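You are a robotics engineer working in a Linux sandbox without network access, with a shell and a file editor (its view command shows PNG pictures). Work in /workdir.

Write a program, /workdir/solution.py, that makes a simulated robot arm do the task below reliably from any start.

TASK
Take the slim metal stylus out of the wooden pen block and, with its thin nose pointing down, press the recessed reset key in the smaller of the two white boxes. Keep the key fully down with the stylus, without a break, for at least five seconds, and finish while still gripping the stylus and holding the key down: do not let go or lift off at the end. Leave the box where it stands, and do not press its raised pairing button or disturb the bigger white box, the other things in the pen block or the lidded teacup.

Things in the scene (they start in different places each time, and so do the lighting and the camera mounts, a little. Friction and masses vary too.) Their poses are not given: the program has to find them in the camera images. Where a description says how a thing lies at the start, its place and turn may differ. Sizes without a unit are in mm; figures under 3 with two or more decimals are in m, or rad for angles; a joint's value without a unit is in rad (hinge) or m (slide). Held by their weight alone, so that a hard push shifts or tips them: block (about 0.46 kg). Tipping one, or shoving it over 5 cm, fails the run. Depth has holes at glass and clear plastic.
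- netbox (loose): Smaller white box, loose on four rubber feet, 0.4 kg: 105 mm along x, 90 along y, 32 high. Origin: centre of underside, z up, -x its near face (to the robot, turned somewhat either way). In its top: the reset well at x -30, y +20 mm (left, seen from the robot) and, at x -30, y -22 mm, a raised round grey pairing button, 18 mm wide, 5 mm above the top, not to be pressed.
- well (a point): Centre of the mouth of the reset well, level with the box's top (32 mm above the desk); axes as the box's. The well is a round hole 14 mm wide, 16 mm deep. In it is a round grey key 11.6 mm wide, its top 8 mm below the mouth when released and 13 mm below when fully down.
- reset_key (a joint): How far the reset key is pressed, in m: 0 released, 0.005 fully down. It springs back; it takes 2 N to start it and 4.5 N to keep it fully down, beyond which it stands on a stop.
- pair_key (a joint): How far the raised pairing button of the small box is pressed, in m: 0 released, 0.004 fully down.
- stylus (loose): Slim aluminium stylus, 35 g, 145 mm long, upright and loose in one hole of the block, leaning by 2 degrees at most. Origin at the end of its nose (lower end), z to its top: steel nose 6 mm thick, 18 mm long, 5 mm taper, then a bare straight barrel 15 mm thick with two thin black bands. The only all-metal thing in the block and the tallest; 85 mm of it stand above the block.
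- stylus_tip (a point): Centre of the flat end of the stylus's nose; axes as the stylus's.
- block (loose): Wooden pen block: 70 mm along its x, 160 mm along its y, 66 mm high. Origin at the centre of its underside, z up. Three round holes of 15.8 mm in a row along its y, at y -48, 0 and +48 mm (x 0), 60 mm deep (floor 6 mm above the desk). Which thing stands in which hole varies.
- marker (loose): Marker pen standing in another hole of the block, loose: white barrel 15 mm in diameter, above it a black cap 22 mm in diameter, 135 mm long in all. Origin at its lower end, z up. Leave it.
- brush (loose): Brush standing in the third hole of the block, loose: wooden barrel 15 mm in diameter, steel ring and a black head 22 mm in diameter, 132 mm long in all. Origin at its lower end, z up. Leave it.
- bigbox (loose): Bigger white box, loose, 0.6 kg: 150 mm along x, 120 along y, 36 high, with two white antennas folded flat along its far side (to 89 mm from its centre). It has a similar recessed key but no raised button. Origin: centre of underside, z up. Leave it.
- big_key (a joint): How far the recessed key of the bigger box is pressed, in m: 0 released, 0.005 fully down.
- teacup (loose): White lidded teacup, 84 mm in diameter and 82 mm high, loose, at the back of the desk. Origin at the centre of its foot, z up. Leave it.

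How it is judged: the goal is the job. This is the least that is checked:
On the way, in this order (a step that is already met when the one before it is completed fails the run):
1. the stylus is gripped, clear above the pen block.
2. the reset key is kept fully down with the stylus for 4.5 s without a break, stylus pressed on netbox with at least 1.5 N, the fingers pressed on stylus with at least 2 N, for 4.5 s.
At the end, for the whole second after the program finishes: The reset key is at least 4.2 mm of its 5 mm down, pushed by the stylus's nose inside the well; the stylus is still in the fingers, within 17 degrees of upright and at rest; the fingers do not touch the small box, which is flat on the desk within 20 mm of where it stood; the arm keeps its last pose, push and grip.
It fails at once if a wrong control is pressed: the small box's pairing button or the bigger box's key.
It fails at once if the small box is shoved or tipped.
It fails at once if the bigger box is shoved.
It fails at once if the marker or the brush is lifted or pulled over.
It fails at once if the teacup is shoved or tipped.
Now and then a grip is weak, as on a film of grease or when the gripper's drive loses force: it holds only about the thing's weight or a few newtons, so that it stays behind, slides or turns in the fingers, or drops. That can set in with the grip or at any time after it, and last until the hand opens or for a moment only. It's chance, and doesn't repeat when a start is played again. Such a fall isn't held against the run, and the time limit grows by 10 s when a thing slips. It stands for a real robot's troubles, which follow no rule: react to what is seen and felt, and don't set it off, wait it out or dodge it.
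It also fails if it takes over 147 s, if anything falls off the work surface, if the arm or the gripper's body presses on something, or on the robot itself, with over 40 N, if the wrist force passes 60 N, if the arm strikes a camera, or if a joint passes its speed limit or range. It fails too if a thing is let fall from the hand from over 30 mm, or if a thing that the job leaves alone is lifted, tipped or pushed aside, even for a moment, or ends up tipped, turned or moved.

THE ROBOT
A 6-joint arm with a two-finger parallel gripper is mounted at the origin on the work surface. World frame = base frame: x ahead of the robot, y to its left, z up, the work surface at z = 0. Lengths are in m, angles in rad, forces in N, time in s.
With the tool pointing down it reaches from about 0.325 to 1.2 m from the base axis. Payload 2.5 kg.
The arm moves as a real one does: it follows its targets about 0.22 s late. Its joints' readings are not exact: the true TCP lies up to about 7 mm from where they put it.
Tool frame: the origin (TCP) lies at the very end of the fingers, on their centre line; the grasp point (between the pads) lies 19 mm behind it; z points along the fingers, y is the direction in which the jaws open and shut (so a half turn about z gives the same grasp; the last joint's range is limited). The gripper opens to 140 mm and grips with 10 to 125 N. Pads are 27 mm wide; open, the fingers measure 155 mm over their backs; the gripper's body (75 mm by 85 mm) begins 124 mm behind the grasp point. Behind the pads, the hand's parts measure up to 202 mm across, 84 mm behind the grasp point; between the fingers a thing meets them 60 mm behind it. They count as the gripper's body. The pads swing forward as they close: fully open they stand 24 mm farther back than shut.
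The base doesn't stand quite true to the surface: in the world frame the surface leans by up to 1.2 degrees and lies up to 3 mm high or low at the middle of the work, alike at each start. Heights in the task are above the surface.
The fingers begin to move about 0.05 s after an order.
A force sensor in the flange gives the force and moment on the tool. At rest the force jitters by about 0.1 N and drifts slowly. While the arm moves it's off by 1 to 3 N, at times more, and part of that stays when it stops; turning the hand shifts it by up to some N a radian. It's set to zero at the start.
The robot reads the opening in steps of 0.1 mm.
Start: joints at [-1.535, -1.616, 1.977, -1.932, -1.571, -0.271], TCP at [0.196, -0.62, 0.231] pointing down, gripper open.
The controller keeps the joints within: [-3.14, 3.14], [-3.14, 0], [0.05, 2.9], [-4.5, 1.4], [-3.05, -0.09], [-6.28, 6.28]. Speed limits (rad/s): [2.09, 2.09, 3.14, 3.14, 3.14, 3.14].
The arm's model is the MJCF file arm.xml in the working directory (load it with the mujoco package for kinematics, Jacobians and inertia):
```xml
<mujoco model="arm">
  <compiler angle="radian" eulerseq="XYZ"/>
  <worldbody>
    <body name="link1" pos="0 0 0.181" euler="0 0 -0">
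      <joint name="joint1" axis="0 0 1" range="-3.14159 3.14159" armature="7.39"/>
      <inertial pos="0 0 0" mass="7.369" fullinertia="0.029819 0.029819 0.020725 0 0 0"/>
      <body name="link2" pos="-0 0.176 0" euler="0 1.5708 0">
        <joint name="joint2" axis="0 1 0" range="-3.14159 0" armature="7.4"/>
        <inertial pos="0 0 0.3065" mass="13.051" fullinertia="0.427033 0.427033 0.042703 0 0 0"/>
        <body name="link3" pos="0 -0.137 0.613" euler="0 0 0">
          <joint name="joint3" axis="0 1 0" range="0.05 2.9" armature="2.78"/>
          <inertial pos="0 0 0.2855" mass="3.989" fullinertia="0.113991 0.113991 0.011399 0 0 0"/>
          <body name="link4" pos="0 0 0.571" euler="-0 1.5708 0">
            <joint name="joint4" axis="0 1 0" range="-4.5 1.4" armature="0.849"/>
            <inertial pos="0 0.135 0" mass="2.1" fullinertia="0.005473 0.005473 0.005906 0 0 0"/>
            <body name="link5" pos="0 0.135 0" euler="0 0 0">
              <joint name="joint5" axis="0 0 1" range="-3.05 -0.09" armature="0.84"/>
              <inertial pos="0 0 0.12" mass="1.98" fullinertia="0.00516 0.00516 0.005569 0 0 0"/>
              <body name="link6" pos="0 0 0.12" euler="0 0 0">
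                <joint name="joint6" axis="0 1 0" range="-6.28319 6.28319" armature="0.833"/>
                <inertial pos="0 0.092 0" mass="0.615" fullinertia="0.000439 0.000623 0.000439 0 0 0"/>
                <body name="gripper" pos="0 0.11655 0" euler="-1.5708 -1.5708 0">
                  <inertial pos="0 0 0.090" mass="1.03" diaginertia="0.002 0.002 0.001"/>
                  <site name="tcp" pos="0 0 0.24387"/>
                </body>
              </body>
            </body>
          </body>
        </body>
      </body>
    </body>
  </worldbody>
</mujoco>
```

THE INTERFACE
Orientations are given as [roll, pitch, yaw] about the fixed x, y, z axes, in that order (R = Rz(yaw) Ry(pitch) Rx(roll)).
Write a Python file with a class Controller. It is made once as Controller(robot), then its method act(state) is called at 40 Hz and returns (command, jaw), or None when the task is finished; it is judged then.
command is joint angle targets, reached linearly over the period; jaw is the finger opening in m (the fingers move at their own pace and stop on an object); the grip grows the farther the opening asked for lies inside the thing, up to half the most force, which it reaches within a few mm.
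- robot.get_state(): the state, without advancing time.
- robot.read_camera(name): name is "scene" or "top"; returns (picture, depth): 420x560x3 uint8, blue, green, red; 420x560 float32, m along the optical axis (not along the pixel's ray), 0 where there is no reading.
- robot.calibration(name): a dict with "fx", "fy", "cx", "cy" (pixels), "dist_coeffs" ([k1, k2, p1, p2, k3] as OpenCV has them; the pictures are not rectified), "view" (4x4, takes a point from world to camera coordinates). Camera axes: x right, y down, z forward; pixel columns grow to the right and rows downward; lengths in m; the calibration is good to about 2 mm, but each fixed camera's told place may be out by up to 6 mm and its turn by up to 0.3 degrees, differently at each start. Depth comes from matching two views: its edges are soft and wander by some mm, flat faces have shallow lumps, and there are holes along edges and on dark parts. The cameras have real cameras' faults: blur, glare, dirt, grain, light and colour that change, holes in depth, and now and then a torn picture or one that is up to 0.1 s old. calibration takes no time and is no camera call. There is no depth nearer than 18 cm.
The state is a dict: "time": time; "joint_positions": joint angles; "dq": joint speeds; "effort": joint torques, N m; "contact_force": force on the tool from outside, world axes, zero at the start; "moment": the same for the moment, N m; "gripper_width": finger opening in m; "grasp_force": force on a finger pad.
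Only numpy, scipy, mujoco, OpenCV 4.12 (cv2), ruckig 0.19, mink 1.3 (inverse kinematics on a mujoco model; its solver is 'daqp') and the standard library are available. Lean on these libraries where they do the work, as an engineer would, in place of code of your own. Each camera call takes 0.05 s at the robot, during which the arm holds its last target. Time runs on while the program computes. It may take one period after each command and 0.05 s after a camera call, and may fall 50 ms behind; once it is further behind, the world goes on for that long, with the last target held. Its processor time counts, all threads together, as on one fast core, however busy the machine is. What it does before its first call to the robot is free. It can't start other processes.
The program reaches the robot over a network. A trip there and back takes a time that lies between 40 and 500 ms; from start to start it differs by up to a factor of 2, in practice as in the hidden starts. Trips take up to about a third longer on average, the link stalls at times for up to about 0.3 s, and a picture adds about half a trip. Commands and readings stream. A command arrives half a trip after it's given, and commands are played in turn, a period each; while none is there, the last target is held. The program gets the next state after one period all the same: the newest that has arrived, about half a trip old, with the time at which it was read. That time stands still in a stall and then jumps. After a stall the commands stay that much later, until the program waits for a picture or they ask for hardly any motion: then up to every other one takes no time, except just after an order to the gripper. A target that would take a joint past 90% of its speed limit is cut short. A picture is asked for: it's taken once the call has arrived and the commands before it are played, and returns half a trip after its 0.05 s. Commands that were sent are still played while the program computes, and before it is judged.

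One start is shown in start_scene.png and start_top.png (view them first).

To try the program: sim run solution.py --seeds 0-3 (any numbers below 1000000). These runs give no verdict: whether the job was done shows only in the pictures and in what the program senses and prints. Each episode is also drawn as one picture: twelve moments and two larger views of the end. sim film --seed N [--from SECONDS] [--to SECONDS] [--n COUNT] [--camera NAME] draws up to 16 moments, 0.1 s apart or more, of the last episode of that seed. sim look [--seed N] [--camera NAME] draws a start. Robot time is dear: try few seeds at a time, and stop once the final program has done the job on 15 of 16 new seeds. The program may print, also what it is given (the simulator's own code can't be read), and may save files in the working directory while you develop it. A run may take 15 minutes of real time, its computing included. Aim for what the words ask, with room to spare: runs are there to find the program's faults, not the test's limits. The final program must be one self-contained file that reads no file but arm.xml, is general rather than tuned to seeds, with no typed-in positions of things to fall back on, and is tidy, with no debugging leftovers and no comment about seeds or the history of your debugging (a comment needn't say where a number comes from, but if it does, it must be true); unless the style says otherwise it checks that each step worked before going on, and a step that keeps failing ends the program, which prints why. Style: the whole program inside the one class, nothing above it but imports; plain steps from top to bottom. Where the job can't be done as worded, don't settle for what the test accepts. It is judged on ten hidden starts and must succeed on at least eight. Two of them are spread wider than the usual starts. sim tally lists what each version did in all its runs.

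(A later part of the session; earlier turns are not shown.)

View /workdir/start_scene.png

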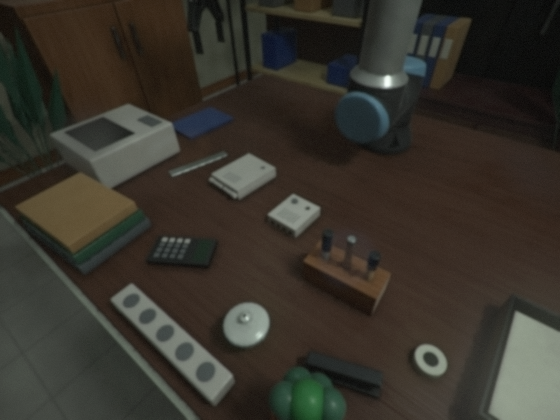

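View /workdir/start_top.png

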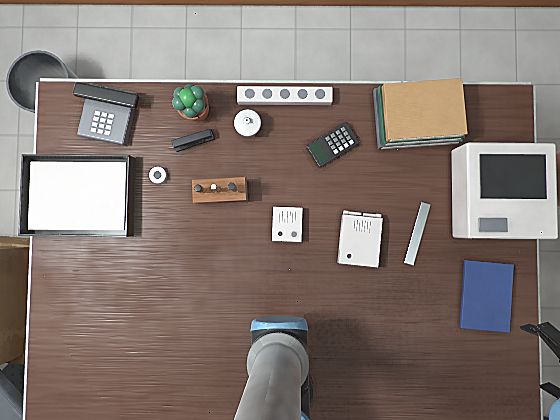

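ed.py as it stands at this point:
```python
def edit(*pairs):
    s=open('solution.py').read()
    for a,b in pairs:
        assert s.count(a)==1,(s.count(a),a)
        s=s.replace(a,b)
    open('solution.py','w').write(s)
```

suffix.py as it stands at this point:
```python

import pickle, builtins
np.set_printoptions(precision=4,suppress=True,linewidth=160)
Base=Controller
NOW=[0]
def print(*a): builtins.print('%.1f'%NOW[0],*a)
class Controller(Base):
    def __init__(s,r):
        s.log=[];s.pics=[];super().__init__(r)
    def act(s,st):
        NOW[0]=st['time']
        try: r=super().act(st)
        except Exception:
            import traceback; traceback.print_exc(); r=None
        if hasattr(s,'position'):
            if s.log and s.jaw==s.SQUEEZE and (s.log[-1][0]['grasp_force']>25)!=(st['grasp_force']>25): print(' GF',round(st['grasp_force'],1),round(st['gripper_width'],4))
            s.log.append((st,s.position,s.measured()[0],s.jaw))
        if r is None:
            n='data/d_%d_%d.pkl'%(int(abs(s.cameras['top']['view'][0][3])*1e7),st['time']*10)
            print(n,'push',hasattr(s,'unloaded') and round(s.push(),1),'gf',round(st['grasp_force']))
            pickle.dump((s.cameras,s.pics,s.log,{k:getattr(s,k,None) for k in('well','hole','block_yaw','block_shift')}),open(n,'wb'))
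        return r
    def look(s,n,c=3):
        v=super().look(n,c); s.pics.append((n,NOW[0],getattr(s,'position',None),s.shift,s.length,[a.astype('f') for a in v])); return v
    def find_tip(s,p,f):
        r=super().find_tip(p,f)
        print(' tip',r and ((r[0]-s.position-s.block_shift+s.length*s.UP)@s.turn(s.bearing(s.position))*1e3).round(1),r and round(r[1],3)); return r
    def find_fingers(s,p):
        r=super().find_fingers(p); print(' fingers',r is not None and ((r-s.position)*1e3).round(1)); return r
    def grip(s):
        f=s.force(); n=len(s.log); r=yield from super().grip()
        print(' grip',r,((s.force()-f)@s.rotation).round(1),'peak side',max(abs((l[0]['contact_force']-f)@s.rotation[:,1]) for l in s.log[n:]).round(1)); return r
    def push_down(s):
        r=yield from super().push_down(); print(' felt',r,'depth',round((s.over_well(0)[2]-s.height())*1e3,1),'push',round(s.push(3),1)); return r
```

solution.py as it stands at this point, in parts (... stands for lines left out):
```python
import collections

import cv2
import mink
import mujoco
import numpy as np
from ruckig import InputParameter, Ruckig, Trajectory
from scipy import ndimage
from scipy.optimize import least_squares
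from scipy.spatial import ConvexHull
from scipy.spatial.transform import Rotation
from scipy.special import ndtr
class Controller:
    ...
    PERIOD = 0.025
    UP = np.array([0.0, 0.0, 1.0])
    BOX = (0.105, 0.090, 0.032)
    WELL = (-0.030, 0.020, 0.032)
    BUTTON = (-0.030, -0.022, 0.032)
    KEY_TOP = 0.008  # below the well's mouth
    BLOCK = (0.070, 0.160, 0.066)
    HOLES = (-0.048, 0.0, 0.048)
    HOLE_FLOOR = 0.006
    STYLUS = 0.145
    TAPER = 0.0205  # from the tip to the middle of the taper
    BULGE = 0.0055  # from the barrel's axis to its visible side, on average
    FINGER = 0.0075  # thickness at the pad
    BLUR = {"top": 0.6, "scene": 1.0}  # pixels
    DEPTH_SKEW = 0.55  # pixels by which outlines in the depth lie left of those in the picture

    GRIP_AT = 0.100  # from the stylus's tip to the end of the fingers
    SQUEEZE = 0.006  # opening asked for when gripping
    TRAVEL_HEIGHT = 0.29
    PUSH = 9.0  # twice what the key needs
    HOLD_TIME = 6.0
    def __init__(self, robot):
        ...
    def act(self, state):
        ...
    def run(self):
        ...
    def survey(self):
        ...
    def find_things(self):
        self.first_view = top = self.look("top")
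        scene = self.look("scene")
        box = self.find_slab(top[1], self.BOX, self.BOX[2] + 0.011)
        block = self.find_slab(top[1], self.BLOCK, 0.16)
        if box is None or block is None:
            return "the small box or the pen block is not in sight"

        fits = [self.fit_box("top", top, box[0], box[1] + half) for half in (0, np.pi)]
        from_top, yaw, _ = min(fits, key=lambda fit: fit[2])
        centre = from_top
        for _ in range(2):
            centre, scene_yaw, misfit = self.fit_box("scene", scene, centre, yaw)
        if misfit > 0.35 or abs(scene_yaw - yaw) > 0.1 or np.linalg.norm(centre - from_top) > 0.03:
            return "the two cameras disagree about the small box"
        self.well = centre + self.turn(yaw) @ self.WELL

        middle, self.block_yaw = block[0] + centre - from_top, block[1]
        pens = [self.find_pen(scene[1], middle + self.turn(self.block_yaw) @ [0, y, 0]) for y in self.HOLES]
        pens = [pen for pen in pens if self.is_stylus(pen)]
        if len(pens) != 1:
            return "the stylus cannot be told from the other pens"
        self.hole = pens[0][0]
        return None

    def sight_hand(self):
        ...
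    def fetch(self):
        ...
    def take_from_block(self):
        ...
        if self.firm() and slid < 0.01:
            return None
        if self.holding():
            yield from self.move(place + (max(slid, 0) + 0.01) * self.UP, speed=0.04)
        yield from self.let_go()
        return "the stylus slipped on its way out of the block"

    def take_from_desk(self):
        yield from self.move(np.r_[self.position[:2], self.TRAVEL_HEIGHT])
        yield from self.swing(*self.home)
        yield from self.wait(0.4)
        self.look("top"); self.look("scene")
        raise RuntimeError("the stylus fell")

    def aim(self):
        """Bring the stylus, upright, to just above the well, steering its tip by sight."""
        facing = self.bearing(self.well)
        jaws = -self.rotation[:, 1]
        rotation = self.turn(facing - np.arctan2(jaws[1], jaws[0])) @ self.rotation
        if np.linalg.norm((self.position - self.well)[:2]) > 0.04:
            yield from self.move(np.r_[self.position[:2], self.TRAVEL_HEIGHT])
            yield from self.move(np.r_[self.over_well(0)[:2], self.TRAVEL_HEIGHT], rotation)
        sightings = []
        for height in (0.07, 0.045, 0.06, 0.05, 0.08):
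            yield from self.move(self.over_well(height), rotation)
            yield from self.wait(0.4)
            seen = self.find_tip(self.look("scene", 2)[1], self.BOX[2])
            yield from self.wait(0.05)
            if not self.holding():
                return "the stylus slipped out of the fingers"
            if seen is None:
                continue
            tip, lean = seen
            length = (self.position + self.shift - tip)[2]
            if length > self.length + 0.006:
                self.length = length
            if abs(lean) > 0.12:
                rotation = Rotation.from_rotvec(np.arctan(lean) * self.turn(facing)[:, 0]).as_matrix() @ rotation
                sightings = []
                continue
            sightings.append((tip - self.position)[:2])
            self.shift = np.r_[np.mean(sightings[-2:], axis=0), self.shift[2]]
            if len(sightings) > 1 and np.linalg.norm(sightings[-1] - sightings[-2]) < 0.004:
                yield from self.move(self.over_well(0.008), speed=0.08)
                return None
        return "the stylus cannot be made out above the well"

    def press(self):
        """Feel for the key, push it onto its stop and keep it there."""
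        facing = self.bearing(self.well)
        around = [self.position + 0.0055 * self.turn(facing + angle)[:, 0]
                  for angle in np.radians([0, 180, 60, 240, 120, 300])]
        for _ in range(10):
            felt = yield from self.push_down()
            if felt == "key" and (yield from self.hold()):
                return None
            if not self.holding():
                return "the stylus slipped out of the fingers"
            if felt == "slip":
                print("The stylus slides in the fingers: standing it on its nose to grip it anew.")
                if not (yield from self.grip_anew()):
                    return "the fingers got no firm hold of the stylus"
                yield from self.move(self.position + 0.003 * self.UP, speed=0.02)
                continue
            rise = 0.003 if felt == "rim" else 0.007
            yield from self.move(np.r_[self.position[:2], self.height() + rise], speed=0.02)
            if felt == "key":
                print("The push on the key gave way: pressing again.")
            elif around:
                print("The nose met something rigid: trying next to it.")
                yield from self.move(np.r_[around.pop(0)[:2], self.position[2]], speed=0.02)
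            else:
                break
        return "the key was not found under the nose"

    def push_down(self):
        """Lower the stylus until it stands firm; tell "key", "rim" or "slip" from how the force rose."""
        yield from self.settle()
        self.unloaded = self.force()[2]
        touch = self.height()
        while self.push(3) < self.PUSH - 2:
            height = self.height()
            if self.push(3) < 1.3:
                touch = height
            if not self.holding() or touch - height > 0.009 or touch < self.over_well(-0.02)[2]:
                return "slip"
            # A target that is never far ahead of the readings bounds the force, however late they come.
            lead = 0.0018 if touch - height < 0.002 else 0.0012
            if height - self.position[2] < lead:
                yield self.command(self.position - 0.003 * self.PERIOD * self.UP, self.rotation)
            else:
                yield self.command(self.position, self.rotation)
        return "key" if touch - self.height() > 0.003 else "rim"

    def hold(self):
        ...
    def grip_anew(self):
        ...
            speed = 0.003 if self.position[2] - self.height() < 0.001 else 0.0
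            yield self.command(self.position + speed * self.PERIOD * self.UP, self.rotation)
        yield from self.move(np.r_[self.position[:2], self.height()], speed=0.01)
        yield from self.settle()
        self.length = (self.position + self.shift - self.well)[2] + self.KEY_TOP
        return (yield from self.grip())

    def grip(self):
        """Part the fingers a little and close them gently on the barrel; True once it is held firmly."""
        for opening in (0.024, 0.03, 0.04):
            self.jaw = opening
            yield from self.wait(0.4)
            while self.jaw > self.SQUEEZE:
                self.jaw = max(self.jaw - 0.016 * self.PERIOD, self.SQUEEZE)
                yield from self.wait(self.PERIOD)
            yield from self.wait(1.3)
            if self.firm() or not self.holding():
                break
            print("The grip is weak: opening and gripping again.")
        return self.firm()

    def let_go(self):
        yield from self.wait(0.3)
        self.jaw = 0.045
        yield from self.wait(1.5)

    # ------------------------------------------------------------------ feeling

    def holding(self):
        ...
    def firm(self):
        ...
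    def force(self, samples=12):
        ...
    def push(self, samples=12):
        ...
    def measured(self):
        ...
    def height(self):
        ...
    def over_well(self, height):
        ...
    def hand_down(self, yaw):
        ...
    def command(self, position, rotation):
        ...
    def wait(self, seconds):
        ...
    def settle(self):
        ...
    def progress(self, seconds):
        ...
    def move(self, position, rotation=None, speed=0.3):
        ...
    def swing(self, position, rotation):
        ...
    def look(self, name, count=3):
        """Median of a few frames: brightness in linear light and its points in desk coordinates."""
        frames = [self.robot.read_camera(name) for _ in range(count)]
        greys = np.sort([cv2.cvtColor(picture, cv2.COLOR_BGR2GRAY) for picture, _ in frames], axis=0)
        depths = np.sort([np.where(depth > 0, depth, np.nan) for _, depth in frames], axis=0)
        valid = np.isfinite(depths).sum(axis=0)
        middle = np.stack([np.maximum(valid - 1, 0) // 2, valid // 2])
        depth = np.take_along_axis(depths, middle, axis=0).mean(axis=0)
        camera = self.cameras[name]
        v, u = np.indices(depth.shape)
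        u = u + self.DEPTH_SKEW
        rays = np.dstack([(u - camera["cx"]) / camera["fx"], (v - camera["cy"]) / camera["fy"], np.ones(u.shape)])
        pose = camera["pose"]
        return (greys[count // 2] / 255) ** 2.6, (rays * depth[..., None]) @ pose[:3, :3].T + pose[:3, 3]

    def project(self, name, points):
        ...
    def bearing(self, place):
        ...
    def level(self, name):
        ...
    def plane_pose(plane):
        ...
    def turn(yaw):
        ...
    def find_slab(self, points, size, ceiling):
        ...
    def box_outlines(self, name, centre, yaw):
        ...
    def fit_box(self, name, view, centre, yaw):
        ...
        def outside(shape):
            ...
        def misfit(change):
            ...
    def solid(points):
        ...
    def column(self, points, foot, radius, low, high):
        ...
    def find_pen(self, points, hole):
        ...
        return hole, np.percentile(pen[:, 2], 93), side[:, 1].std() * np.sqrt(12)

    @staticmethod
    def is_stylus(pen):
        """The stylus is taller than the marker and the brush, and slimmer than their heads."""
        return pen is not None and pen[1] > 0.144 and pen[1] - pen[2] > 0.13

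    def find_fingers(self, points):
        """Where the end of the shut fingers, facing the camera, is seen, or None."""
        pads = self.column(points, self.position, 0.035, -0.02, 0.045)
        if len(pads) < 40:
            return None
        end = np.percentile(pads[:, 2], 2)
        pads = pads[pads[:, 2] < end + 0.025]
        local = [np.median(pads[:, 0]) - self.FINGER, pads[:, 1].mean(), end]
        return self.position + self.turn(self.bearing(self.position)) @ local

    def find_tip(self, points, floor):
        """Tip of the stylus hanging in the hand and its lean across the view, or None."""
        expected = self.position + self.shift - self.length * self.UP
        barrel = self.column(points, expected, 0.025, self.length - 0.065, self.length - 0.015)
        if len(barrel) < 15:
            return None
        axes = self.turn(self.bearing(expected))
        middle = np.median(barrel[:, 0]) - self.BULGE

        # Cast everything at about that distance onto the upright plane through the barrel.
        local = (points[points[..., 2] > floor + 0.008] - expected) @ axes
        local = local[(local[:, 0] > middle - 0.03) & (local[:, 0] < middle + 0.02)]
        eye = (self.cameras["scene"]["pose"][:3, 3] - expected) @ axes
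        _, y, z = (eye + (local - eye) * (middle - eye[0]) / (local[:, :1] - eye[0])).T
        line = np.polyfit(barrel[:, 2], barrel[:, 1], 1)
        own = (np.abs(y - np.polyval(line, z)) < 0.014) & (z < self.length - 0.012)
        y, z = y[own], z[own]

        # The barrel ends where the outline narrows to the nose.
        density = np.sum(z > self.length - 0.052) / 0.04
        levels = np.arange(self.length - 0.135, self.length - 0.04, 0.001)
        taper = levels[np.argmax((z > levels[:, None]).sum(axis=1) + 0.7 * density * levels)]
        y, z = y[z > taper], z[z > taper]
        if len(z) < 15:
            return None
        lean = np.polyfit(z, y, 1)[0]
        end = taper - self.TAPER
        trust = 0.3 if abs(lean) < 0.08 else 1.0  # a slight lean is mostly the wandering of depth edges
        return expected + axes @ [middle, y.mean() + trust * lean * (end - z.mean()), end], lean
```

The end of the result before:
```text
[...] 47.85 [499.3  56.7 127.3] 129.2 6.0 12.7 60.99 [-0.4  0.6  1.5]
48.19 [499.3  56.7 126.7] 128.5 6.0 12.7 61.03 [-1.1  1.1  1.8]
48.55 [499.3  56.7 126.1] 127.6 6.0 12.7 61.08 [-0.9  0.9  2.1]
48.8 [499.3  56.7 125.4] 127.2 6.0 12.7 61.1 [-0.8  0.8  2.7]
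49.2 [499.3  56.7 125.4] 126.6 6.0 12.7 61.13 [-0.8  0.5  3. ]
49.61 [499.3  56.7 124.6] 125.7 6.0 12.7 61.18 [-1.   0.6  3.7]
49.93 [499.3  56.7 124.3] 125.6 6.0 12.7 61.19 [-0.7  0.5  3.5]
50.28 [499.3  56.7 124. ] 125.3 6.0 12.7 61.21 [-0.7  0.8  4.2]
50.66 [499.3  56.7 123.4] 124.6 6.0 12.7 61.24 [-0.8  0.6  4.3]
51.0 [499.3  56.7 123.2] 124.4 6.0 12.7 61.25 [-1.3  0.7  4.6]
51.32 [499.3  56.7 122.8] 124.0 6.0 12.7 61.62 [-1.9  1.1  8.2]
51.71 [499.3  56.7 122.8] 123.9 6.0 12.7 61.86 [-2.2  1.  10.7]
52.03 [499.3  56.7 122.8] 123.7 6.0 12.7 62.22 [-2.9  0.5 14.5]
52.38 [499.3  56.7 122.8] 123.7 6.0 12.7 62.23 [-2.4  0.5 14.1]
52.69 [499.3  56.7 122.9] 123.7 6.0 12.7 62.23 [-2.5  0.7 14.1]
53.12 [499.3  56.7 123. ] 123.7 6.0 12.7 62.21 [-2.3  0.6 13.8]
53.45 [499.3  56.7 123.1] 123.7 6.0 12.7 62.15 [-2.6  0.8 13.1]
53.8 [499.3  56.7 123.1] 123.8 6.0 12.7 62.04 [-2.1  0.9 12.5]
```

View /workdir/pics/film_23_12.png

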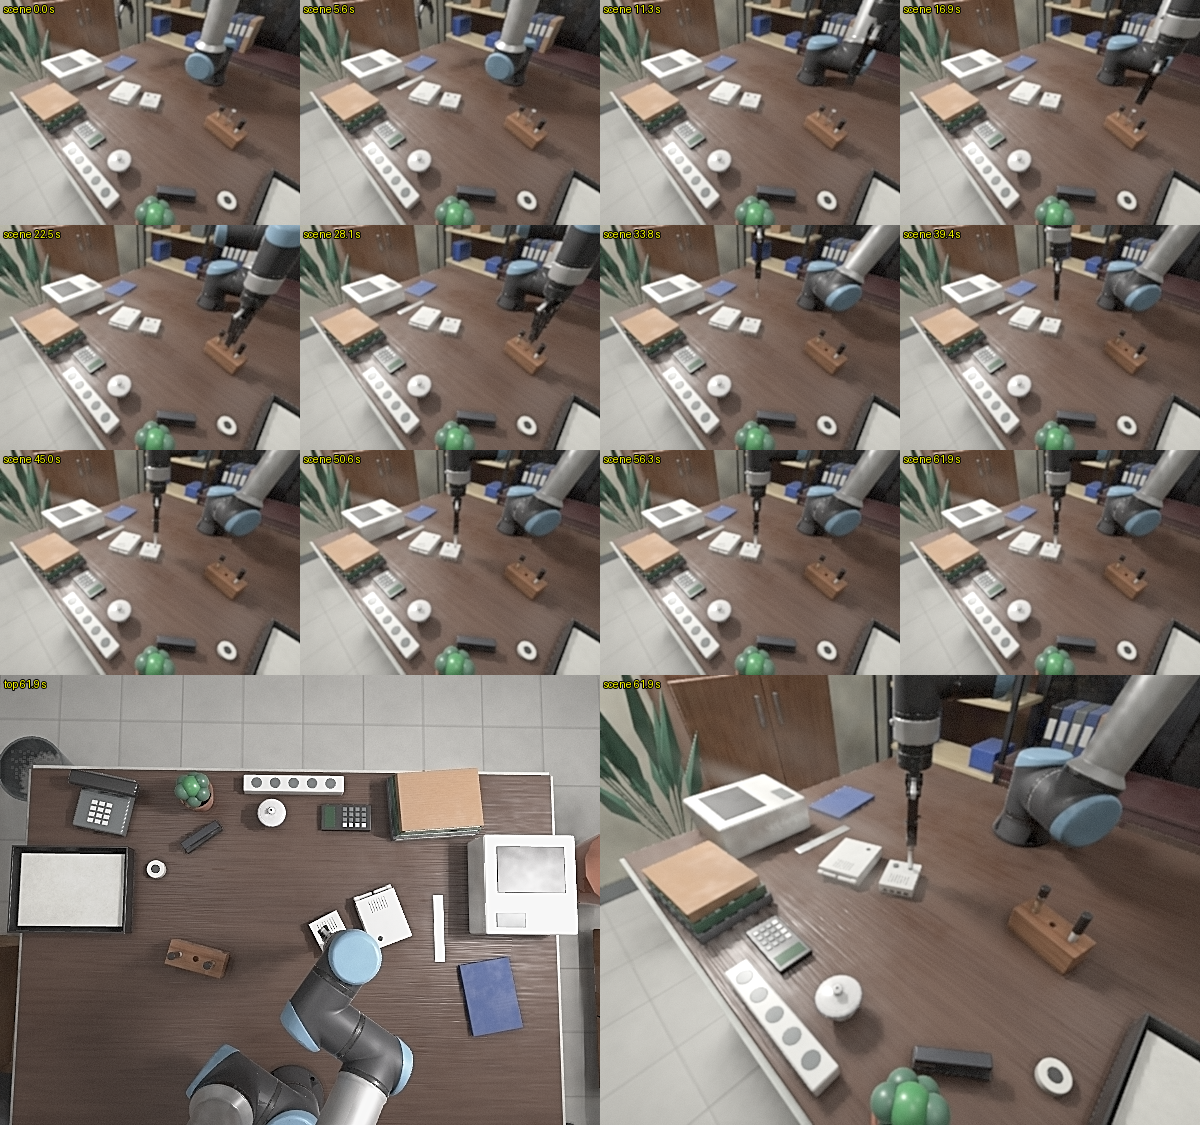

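```bash
cd /workdir; cat > drop.py <<'E'
B2=Controller
class Controller(B2):
    dropped=False
    def aim(s):
        if s.dropped: return (yield from super().aim())
        s.dropped=True
        k=int(abs(s.cameras['top']['view'][0][3])*1e7)%3
        g=super().aim(); far=np.linalg.norm((s.hole-s.well)[:2])
        while True:
            try: q,j=next(g)
            except StopIteration as e: return e.value
            d=np.linalg.norm((s.position-s.well)[:2])
            if k is not None and (d<.6*far if k<2 else d<.02 and s.position[2]<.21):
                print('DROP',k); k=None; s.jaw=.0165; n=14
            if s.jaw==.0165:
                n-=1
                if n<0: s.jaw=s.SQUEEZE
            yield q,s.jaw
E
cat solution.py suffix.py drop.py > dev.py; rm data/d_*; sim run dev.py --seeds 14-17 | grep -v -e fingers -e GF
cat > v4.py <<'E'
import pickle,glob,numpy as np,cv2
rows=[]
for f in sorted(glob.glob('data/d_*')):
    cam,pics,log,k=pickle.load(open(f,'rb')); T=[p[5] for p in pics if p[0]=='top']; (g0,P0),(g1,P1)=T[1],T[-1]; print(f)
    d=P1[...,2]-P0[...,2]
    zc=cv2.applyColorMap(np.nan_to_num(np.clip((d+.005)/.025*255,0,255)).astype(np.uint8),cv2.COLORMAP_TURBO)
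    im=cv2.cvtColor((255*g1**(1/2.6)).astype(np.uint8),8)
    rows.append(np.hstack([cv2.resize(a[150:290,150:450],None,fx=3,fy=3,interpolation=cv2.INTER_CUBIC) for a in(im,zc)]))
cv2.imwrite('pics/o.png',np.vstack(rows))
E
python v4.py
```

View /workdir/pics/o.png

```text
seed 14: ran (42.0 s, 0.62 s of it while the program computed)
  peaks (forces smoothed over 0.04 s; joint_speed as a share of its limit): {'wrist_N': 1.95, 'joint_speed': 0.38}
  printed:
    21.2  grip True [-0.2 -0.1 -1.7] peak side 0.8
    24.0  tip [ 0.6 -0.1 -1.5] -0.028
    26.6 DROP 1
    29.1  tip None None
    36.5 Stopped: the stylus fell.
    36.5 data/d_305263_364.pkl push False gf 0
seed 15: ran (48.54 s, 0.57 s of it while the program computed)
  peaks (forces smoothed over 0.04 s; joint_speed as a share of its limit): {'wrist_N': 2.93, 'joint_speed': 0.49}
  printed:
    25.3  grip True [-0.2  0.5 -2. ] peak side 0.8
    28.1  tip [ 0.6  0.3 -1.5] -0.029
    30.7 DROP 1
    33.1  tip None None
    41.5 Stopped: the stylus fell.
    41.5 data/d_49060_414.pkl push False gf 0
seed 16: ran (42.66 s, 0.56 s of it while the program computed)
  peaks (forces smoothed over 0.04 s; joint_speed as a share of its limit): {'wrist_N': 2.22, 'joint_speed': 0.39}
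  printed:
    21.5  grip True [ 0.1  0.6 -2.2] peak side 0.8
    24.3  tip [0.6 0.9 4.5] 0.002
    27.2 DROP 1
    30.2  tip None None
    37.0 Stopped: the stylus fell.
    37.0 data/d_88711_369.pkl push False gf 0
seed 17: ran (43.13 s, 0.62 s of it while the program computed)
  peaks (forces smoothed over 0.04 s; joint_speed as a share of its limit): {'wrist_N': 2.08, 'joint_speed': 0.41}
  printed:
    22.1  grip True [-0.2  0.1 -1.8] peak side 1.6
    24.8  tip [-0.   0.3 -0.5] -0.002
    28.9 DROP 2
    29.5  tip None None
    37.4 Stopped: the stylus fell.
    37.4 data/d_11906_374.pkl push False gf 0
seed 14 drawn, picture: /workdir/pics/film_27_14.png
seed 15 drawn, picture: /workdir/pics/film_27_15.png
seed 16 drawn, picture: /workdir/pics/film_27_16.png
seed 17 drawn, picture: /workdir/pics/film_27_17.png
4 run
data/d_11906_374.pkl
data/d_305263_364.pkl
data/d_49060_414.pkl
data/d_88711_369.pkl
```

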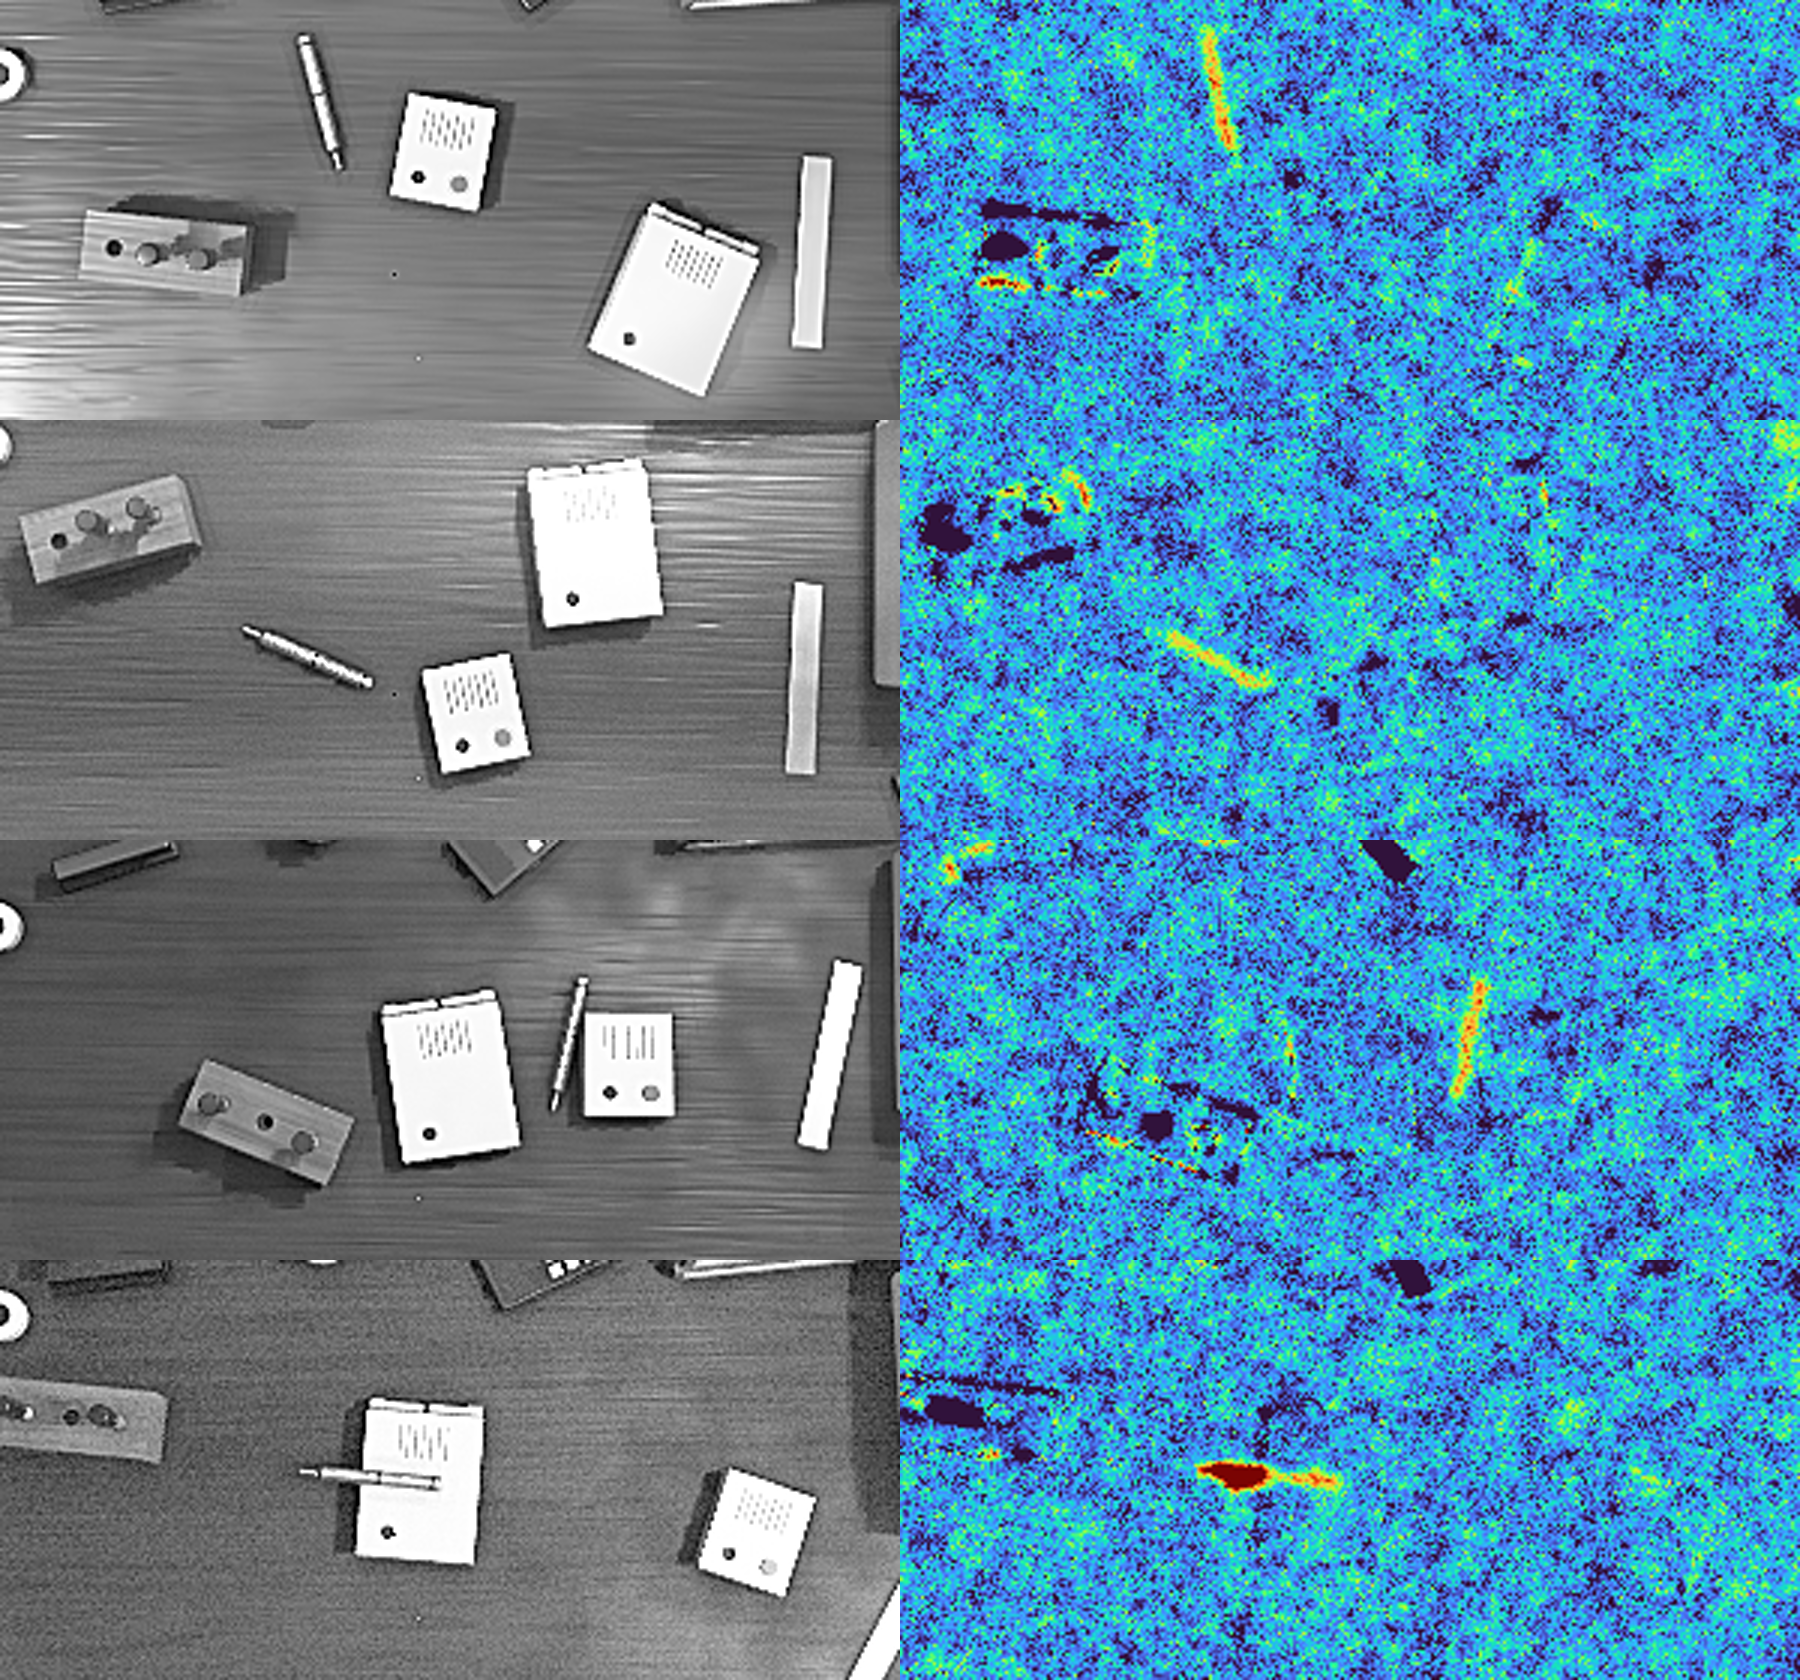

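```bash
cd /workdir; python - <<'E'
from ed import edit
s=open('solution.py').read()
old_desk=s[s.index("    def take_from_desk"):s.index("    def aim(")]
old_press=s[s.index("        for _ in range(10):\n            felt"):s.index("    def push_down")]
edit((old_desk,'''    def take_from_desk(self):
        """Pick up the fallen stylus with a slanted hand and turn it nose down."""
        yield from self.move(np.r_[self.position[:2], self.TRAVEL_HEIGHT], self.hand_down(self.bearing(self.well)))
        yield from self.swing(*self.home)
        yield from self.wait(0.4)
        for _ in range(3):
            lying = self.find_fallen(self.look("top"))
            grasp = lying and self.plan_grasp(*lying)
            if grasp:
                break
        else:
            raise RuntimeError("the stylus fell " + ("where the fingers have no room" if lying else "out of sight"))
        place, rotation, slant, self.length = grasp
        self.shift = self.block_shift
        place = place + self.top_to_scene - self.shift
        above = np.r_[place[:2], self.TRAVEL_HEIGHT]
        facing = self.hand_down(self.bearing(self.well))

        self.jaw = 0.032
        yield from self.swing(above, facing)
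        yield from self.move(above, rotation)
        yield from self.move(place - 0.1 * rotation[:, 2])
        yield from self.move(place - 0.01 * rotation[:, 2], speed=0.08)
        yield from self.settle()
        self.unloaded = self.force()[2]
        while self.position[2] > place[2] and self.push(3) < 3:
            speed = 0.005 if self.height() - self.position[2] < 0.0018 else 0.0
            yield self.command(self.position + speed * self.PERIOD * rotation[:, 2], rotation)
        if self.push(3) >= 3:
            yield from self.move(np.r_[self.position[:2], self.height() + 0.003], speed=0.02)
        if not (yield from self.grip((0.032, 0.032))):
            yield from self.let_go(0.032)
            return "the fingers got no firm hold of the fallen stylus"

        yield from self.move(above, speed=0.15)
        yield from self.move(above, facing)
        upright = facing @ Rotation.from_euler("y", slant - np.pi / 2).as_matrix()
        yield from self.move(np.r_[self.over_well(0)[:2], self.TRAVEL_HEIGHT], upright)
        return None

    def plan_grasp(self, tip, axis):
        """A grasp of the fallen stylus that clears all else: (place, rotation, slant, length), or None."""
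        things = self.first_view[1].reshape(-1, 3)
        things = things[(things[:, 2] > 0.014) & (np.linalg.norm((things - tip)[:, :2], axis=1) < 0.4)]
        things = np.vstack([things * [1, 1, share] for share in (1, 0.75, 0.5, 0.25)])
        across = np.cross(axis, self.UP) / np.linalg.norm(axis[:2])
        square = np.c_[axis, across, np.cross(axis, across)]
        lengths = (0.105, 0.115, 0.095, 0.125, 0.085, 0.135)
        for slant, aside, length in itertools.product(np.radians([30, 15]), (0, 0.005, -0.005), lengths):
            rotation = square @ Rotation.from_euler("y", -slant).as_matrix()
            # The pads' leading corner passes the barrel's axis and stays just off what the barrel lies on.
            corner = tip + length * axis + aside * across + 0.0065 * square[:, 2]
            place = corner - 0.0135 * rotation[:, 0]
            x, y, z = ((things[things[:, 2] > corner[2] + 0.008] - place) @ rotation).T
            behind, half_x, half_y = np.transpose(self.HAND)
            struck = (z < 0.003) & (abs(x) < np.interp(-z, behind, half_x)) & (abs(y) < np.interp(-z, behind, half_y))
            on_button = np.linalg.norm((place + self.top_to_scene - self.button)[:2]) < 0.04
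            wrist = place - 0.36 * rotation[:, 2]
            if not struck.any() and not on_button and np.linalg.norm(wrist[:2]) > 0.28:
                return place, rotation, slant, (place - tip) @ axis
        return None

'''),
(old_press,'''        for _ in range(10):
            felt = yield from self.push_down()
            if felt == "key" and (yield from self.hold()):
                return None
            if not self.holding():
                return "the stylus slipped out of the fingers"
            if felt == "rim":
                clear = max(self.height(), self.over_well(0)[2]) + 0.003
                yield from self.move(np.r_[self.position[:2], clear], speed=0.02)
                if not around:
                    return "the well was not found under the nose"
                print("The nose missed the well: trying next to that spot.")
                yield from self.move(np.r_[around.pop(0)[:2], clear], speed=0.02)
            else:
                print("The grip gives way: standing the stylus on its nose to grip it anew.")
                if not (yield from self.grip_anew()):
                    return "the fingers got no firm hold of the stylus"
                yield from self.move(self.position + 0.003 * self.UP, speed=0.02)
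        raise RuntimeError("the key cannot be kept down")

'''),
("import collections\n","import collections\nimport itertools\n"),
('''    BLUR = ''','''    # Room the hand needs when 32 mm open: distance behind the fingers' end, half sizes along tool x and y.
    HAND = ((0.0, 0.016, 0.026), (0.06, 0.016, 0.034), (0.065, 0.023, 0.058), (0.13, 0.023, 0.072),
            (0.14, 0.048, 0.072), (0.26, 0.065, 0.072))
    BLUR = '''),
('''        self.well = centre + self.turn(yaw) @ self.WELL

        middle, self.block_yaw = block[0] + centre - from_top, block[1]''','''        self.well, self.button = centre + np.array([self.WELL, self.BUTTON]) @ self.turn(yaw).T
        self.top_to_scene = centre - from_top

        middle, self.block_yaw = block[0] + self.top_to_scene, block[1]'''),
("def grip(self):","def grip(self, openings=(0.024, 0.03, 0.04)):"),("for opening in (0.024, 0.03, 0.04):","for opening in openings:"),
('''    def let_go(self):
        yield from self.wait(0.3)
        self.jaw = 0.045''','''    def let_go(self, opening=0.045):
        yield from self.wait(0.3)
        self.jaw = opening'''),
('''                return "slip"
''','''                return "slip"
            if touch - height > 0.001 and not self.firm():
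                return "slip"
'''),
('''    def find_fingers(''','''    def find_fallen(self, view):
        """Tip and axis of the fallen stylus, from what has changed in the top camera, or None."""
        (light, points), (old_light, old_points) = view, self.first_view
        rise = ndimage.gaussian_filter(np.nan_to_num(points[..., 2] - old_points[..., 2]), 1.0)
        grey, old_grey = light ** (1 / self.GAMMA), old_light ** (1 / self.GAMMA)
        change = grey - old_grey * np.median(grey) / np.median(old_grey)
        change = np.clip(np.abs(change) / 0.1 - 0.5, 0, 1)
        labels, _ = ndimage.label((rise > 0.005) & np.isfinite(points[..., 2]))
        ridges = [labels == label for label in np.flatnonzero(np.bincount(labels.ravel()) > 60)[1:]]
        ridge = max(ridges, key=lambda mask: change[mask].sum(), default=None)
        if ridge is None or change[ridge].sum() < 40:
            return None

        barrel = points[ridge]
        middle = barrel.mean(axis=0)
        heading = np.linalg.svd((barrel - middle)[:, :2], full_matrices=False)[2][0]
        along = (barrel - middle)[:, :2] @ heading
        stations = np.percentile(along, np.arange(15, 90, 10), method="nearest")
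        slope, crest = np.polyfit(stations, [np.percentile(barrel[abs(along - s) < 0.006, 2], 80) for s in stations], 1)
        axis = np.r_[heading, slope if abs(slope) > 0.1 else 0.0]
        axis /= np.linalg.norm(axis)
        middle[2] = crest - 0.005 if crest > 0.02 else 0.0075

        # Which end is the nose shows in how wide the change is along the axis.
        along = np.arange(-0.11, 0.11, 0.001)
        strip = middle + along[:, None, None] * axis + np.outer(np.arange(-12, 13) / 1000, np.cross(axis, self.UP))
        width = ndimage.map_coordinates(change, self.project("top", strip).T[::-1], order=1).sum(axis=0)

        def match(guess):
            way, start = guess
            outline = np.interp(way * along - start, [0, 0.018, 0.023, self.STYLUS], [0.5, 0.5, 1, 1], left=0, right=0)
            return np.corrcoef(outline, width)[0, 1]

        way, start = max(itertools.product((1, -1), np.arange(-0.105, -0.05, 0.001)), key=match)
        return (middle + way * start * axis, way * axis) if match((way, start)) > 0.7 else None

    def find_fingers('''),
("(greys[count // 2] / 255) ** 2.6, (rays * depth[..., None]) @ pose[:3, :3].T + pose[:3, 3]","(greys[count // 2] / 255) ** self.GAMMA, (rays * depth[..., None]) @ pose[:3, :3].T + pose[:3, 3]"),
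("    DEPTH_SKEW = ","    GAMMA = 2.6\n    DEPTH_SKEW = "),
("(z < self.length - 0.012)","(z < self.length - 0.015)"),("np.sum(z > self.length - 0.052) / 0.04","np.sum(z > self.length - 0.05) / 0.035"),
)
t=open('suffix.py').read().replace("def grip(s):","def grip(s,*a):").replace("super().grip()","super().grip(*a)")
t+='''    def plan_grasp(s,t,a):
        r=super().plan_grasp(t,a); print(' fallen',t,a,r and (r[0],r[2],r[3])); return r
'''
open('suffix.py','w').write(t)
E
cat > t3.py <<'E'
import pickle,glob,numpy as np,cv2
from scipy.spatial.transform import Rotation
from solution import Controller as C
np.set_printoptions(precision=3,suppress=True,linewidth=160)
rows=[]
for f in sorted(glob.glob('data/d_*')):
    cam,pics,log,k=pickle.load(open(f,'rb')); c=C.__new__(C); c.cameras=cam; c.top_to_scene=np.zeros(3); c.button=k['well']+[0,-.042,0]
    T=[p[5] for p in pics if p[0]=='top']; c.first_view=T[1]
    tip,ax=c.find_fallen(T[-1]); g=c.plan_grasp(tip,ax); print(f,tip,ax,g and (g[0],g[1][:,2],g[2:]))
    if g: print('  axis when upright',c.hand_down(.8)@Rotation.from_euler('y',g[2]-np.pi/2).as_matrix()@g[1].T@ax,'tool z',(c.hand_down(.8)@Rotation.from_euler('y',g[2]-np.pi/2).as_matrix())[:,2],np.linalg.det(g[1]))
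    b,y=c.find_slab(T[1][1],c.BLOCK,.16); u,v=c.project('top',b+[0,0,.06]).astype(int)
    A,B=[(t[0][v-30:v+30,u-40:u+40]**.4).astype('f') for t in (T[1],T[-1])]
    print('  block moved px',cv2.findTransformECC(A,B,np.eye(2,3,dtype='f'),cv2.MOTION_TRANSLATION)[1][:,2])
    u,v=c.project('top',tip+.07*ax).astype(int)-37
    a=cv2.cvtColor(cv2.resize((255*T[-1][0][v:v+75,u:u+75]**(1/2.6)).astype(np.uint8),None,fx=6,fy=6,interpolation=cv2.INTER_CUBIC),8)
    for p,col in((tip,(0,0,255)),(tip+.145*ax,(255,0,0)))+(((g[0],(0,200,0)),) if g else ()): cv2.circle(a,tuple(((c.project('top',p)-[u,v]+.5)*6).astype(int).tolist()),4,col,-1)
    rows.append(a)
cv2.imwrite('pics/o.png',np.hstack(rows))
E
python t3.py
```

View /workdir/pics/o.png

```text
Traceback (most recent call last):
  File "/workdir/t3.py", line 9, in <module>
    tip,ax=c.find_fallen(T[-1]); g=c.plan_grasp(tip,ax); print(f,tip,ax,g and (g[0],g[1][:,2],g[2:]))
    ^^^^^^
TypeError: cannot unpack non-iterable NoneType object
```

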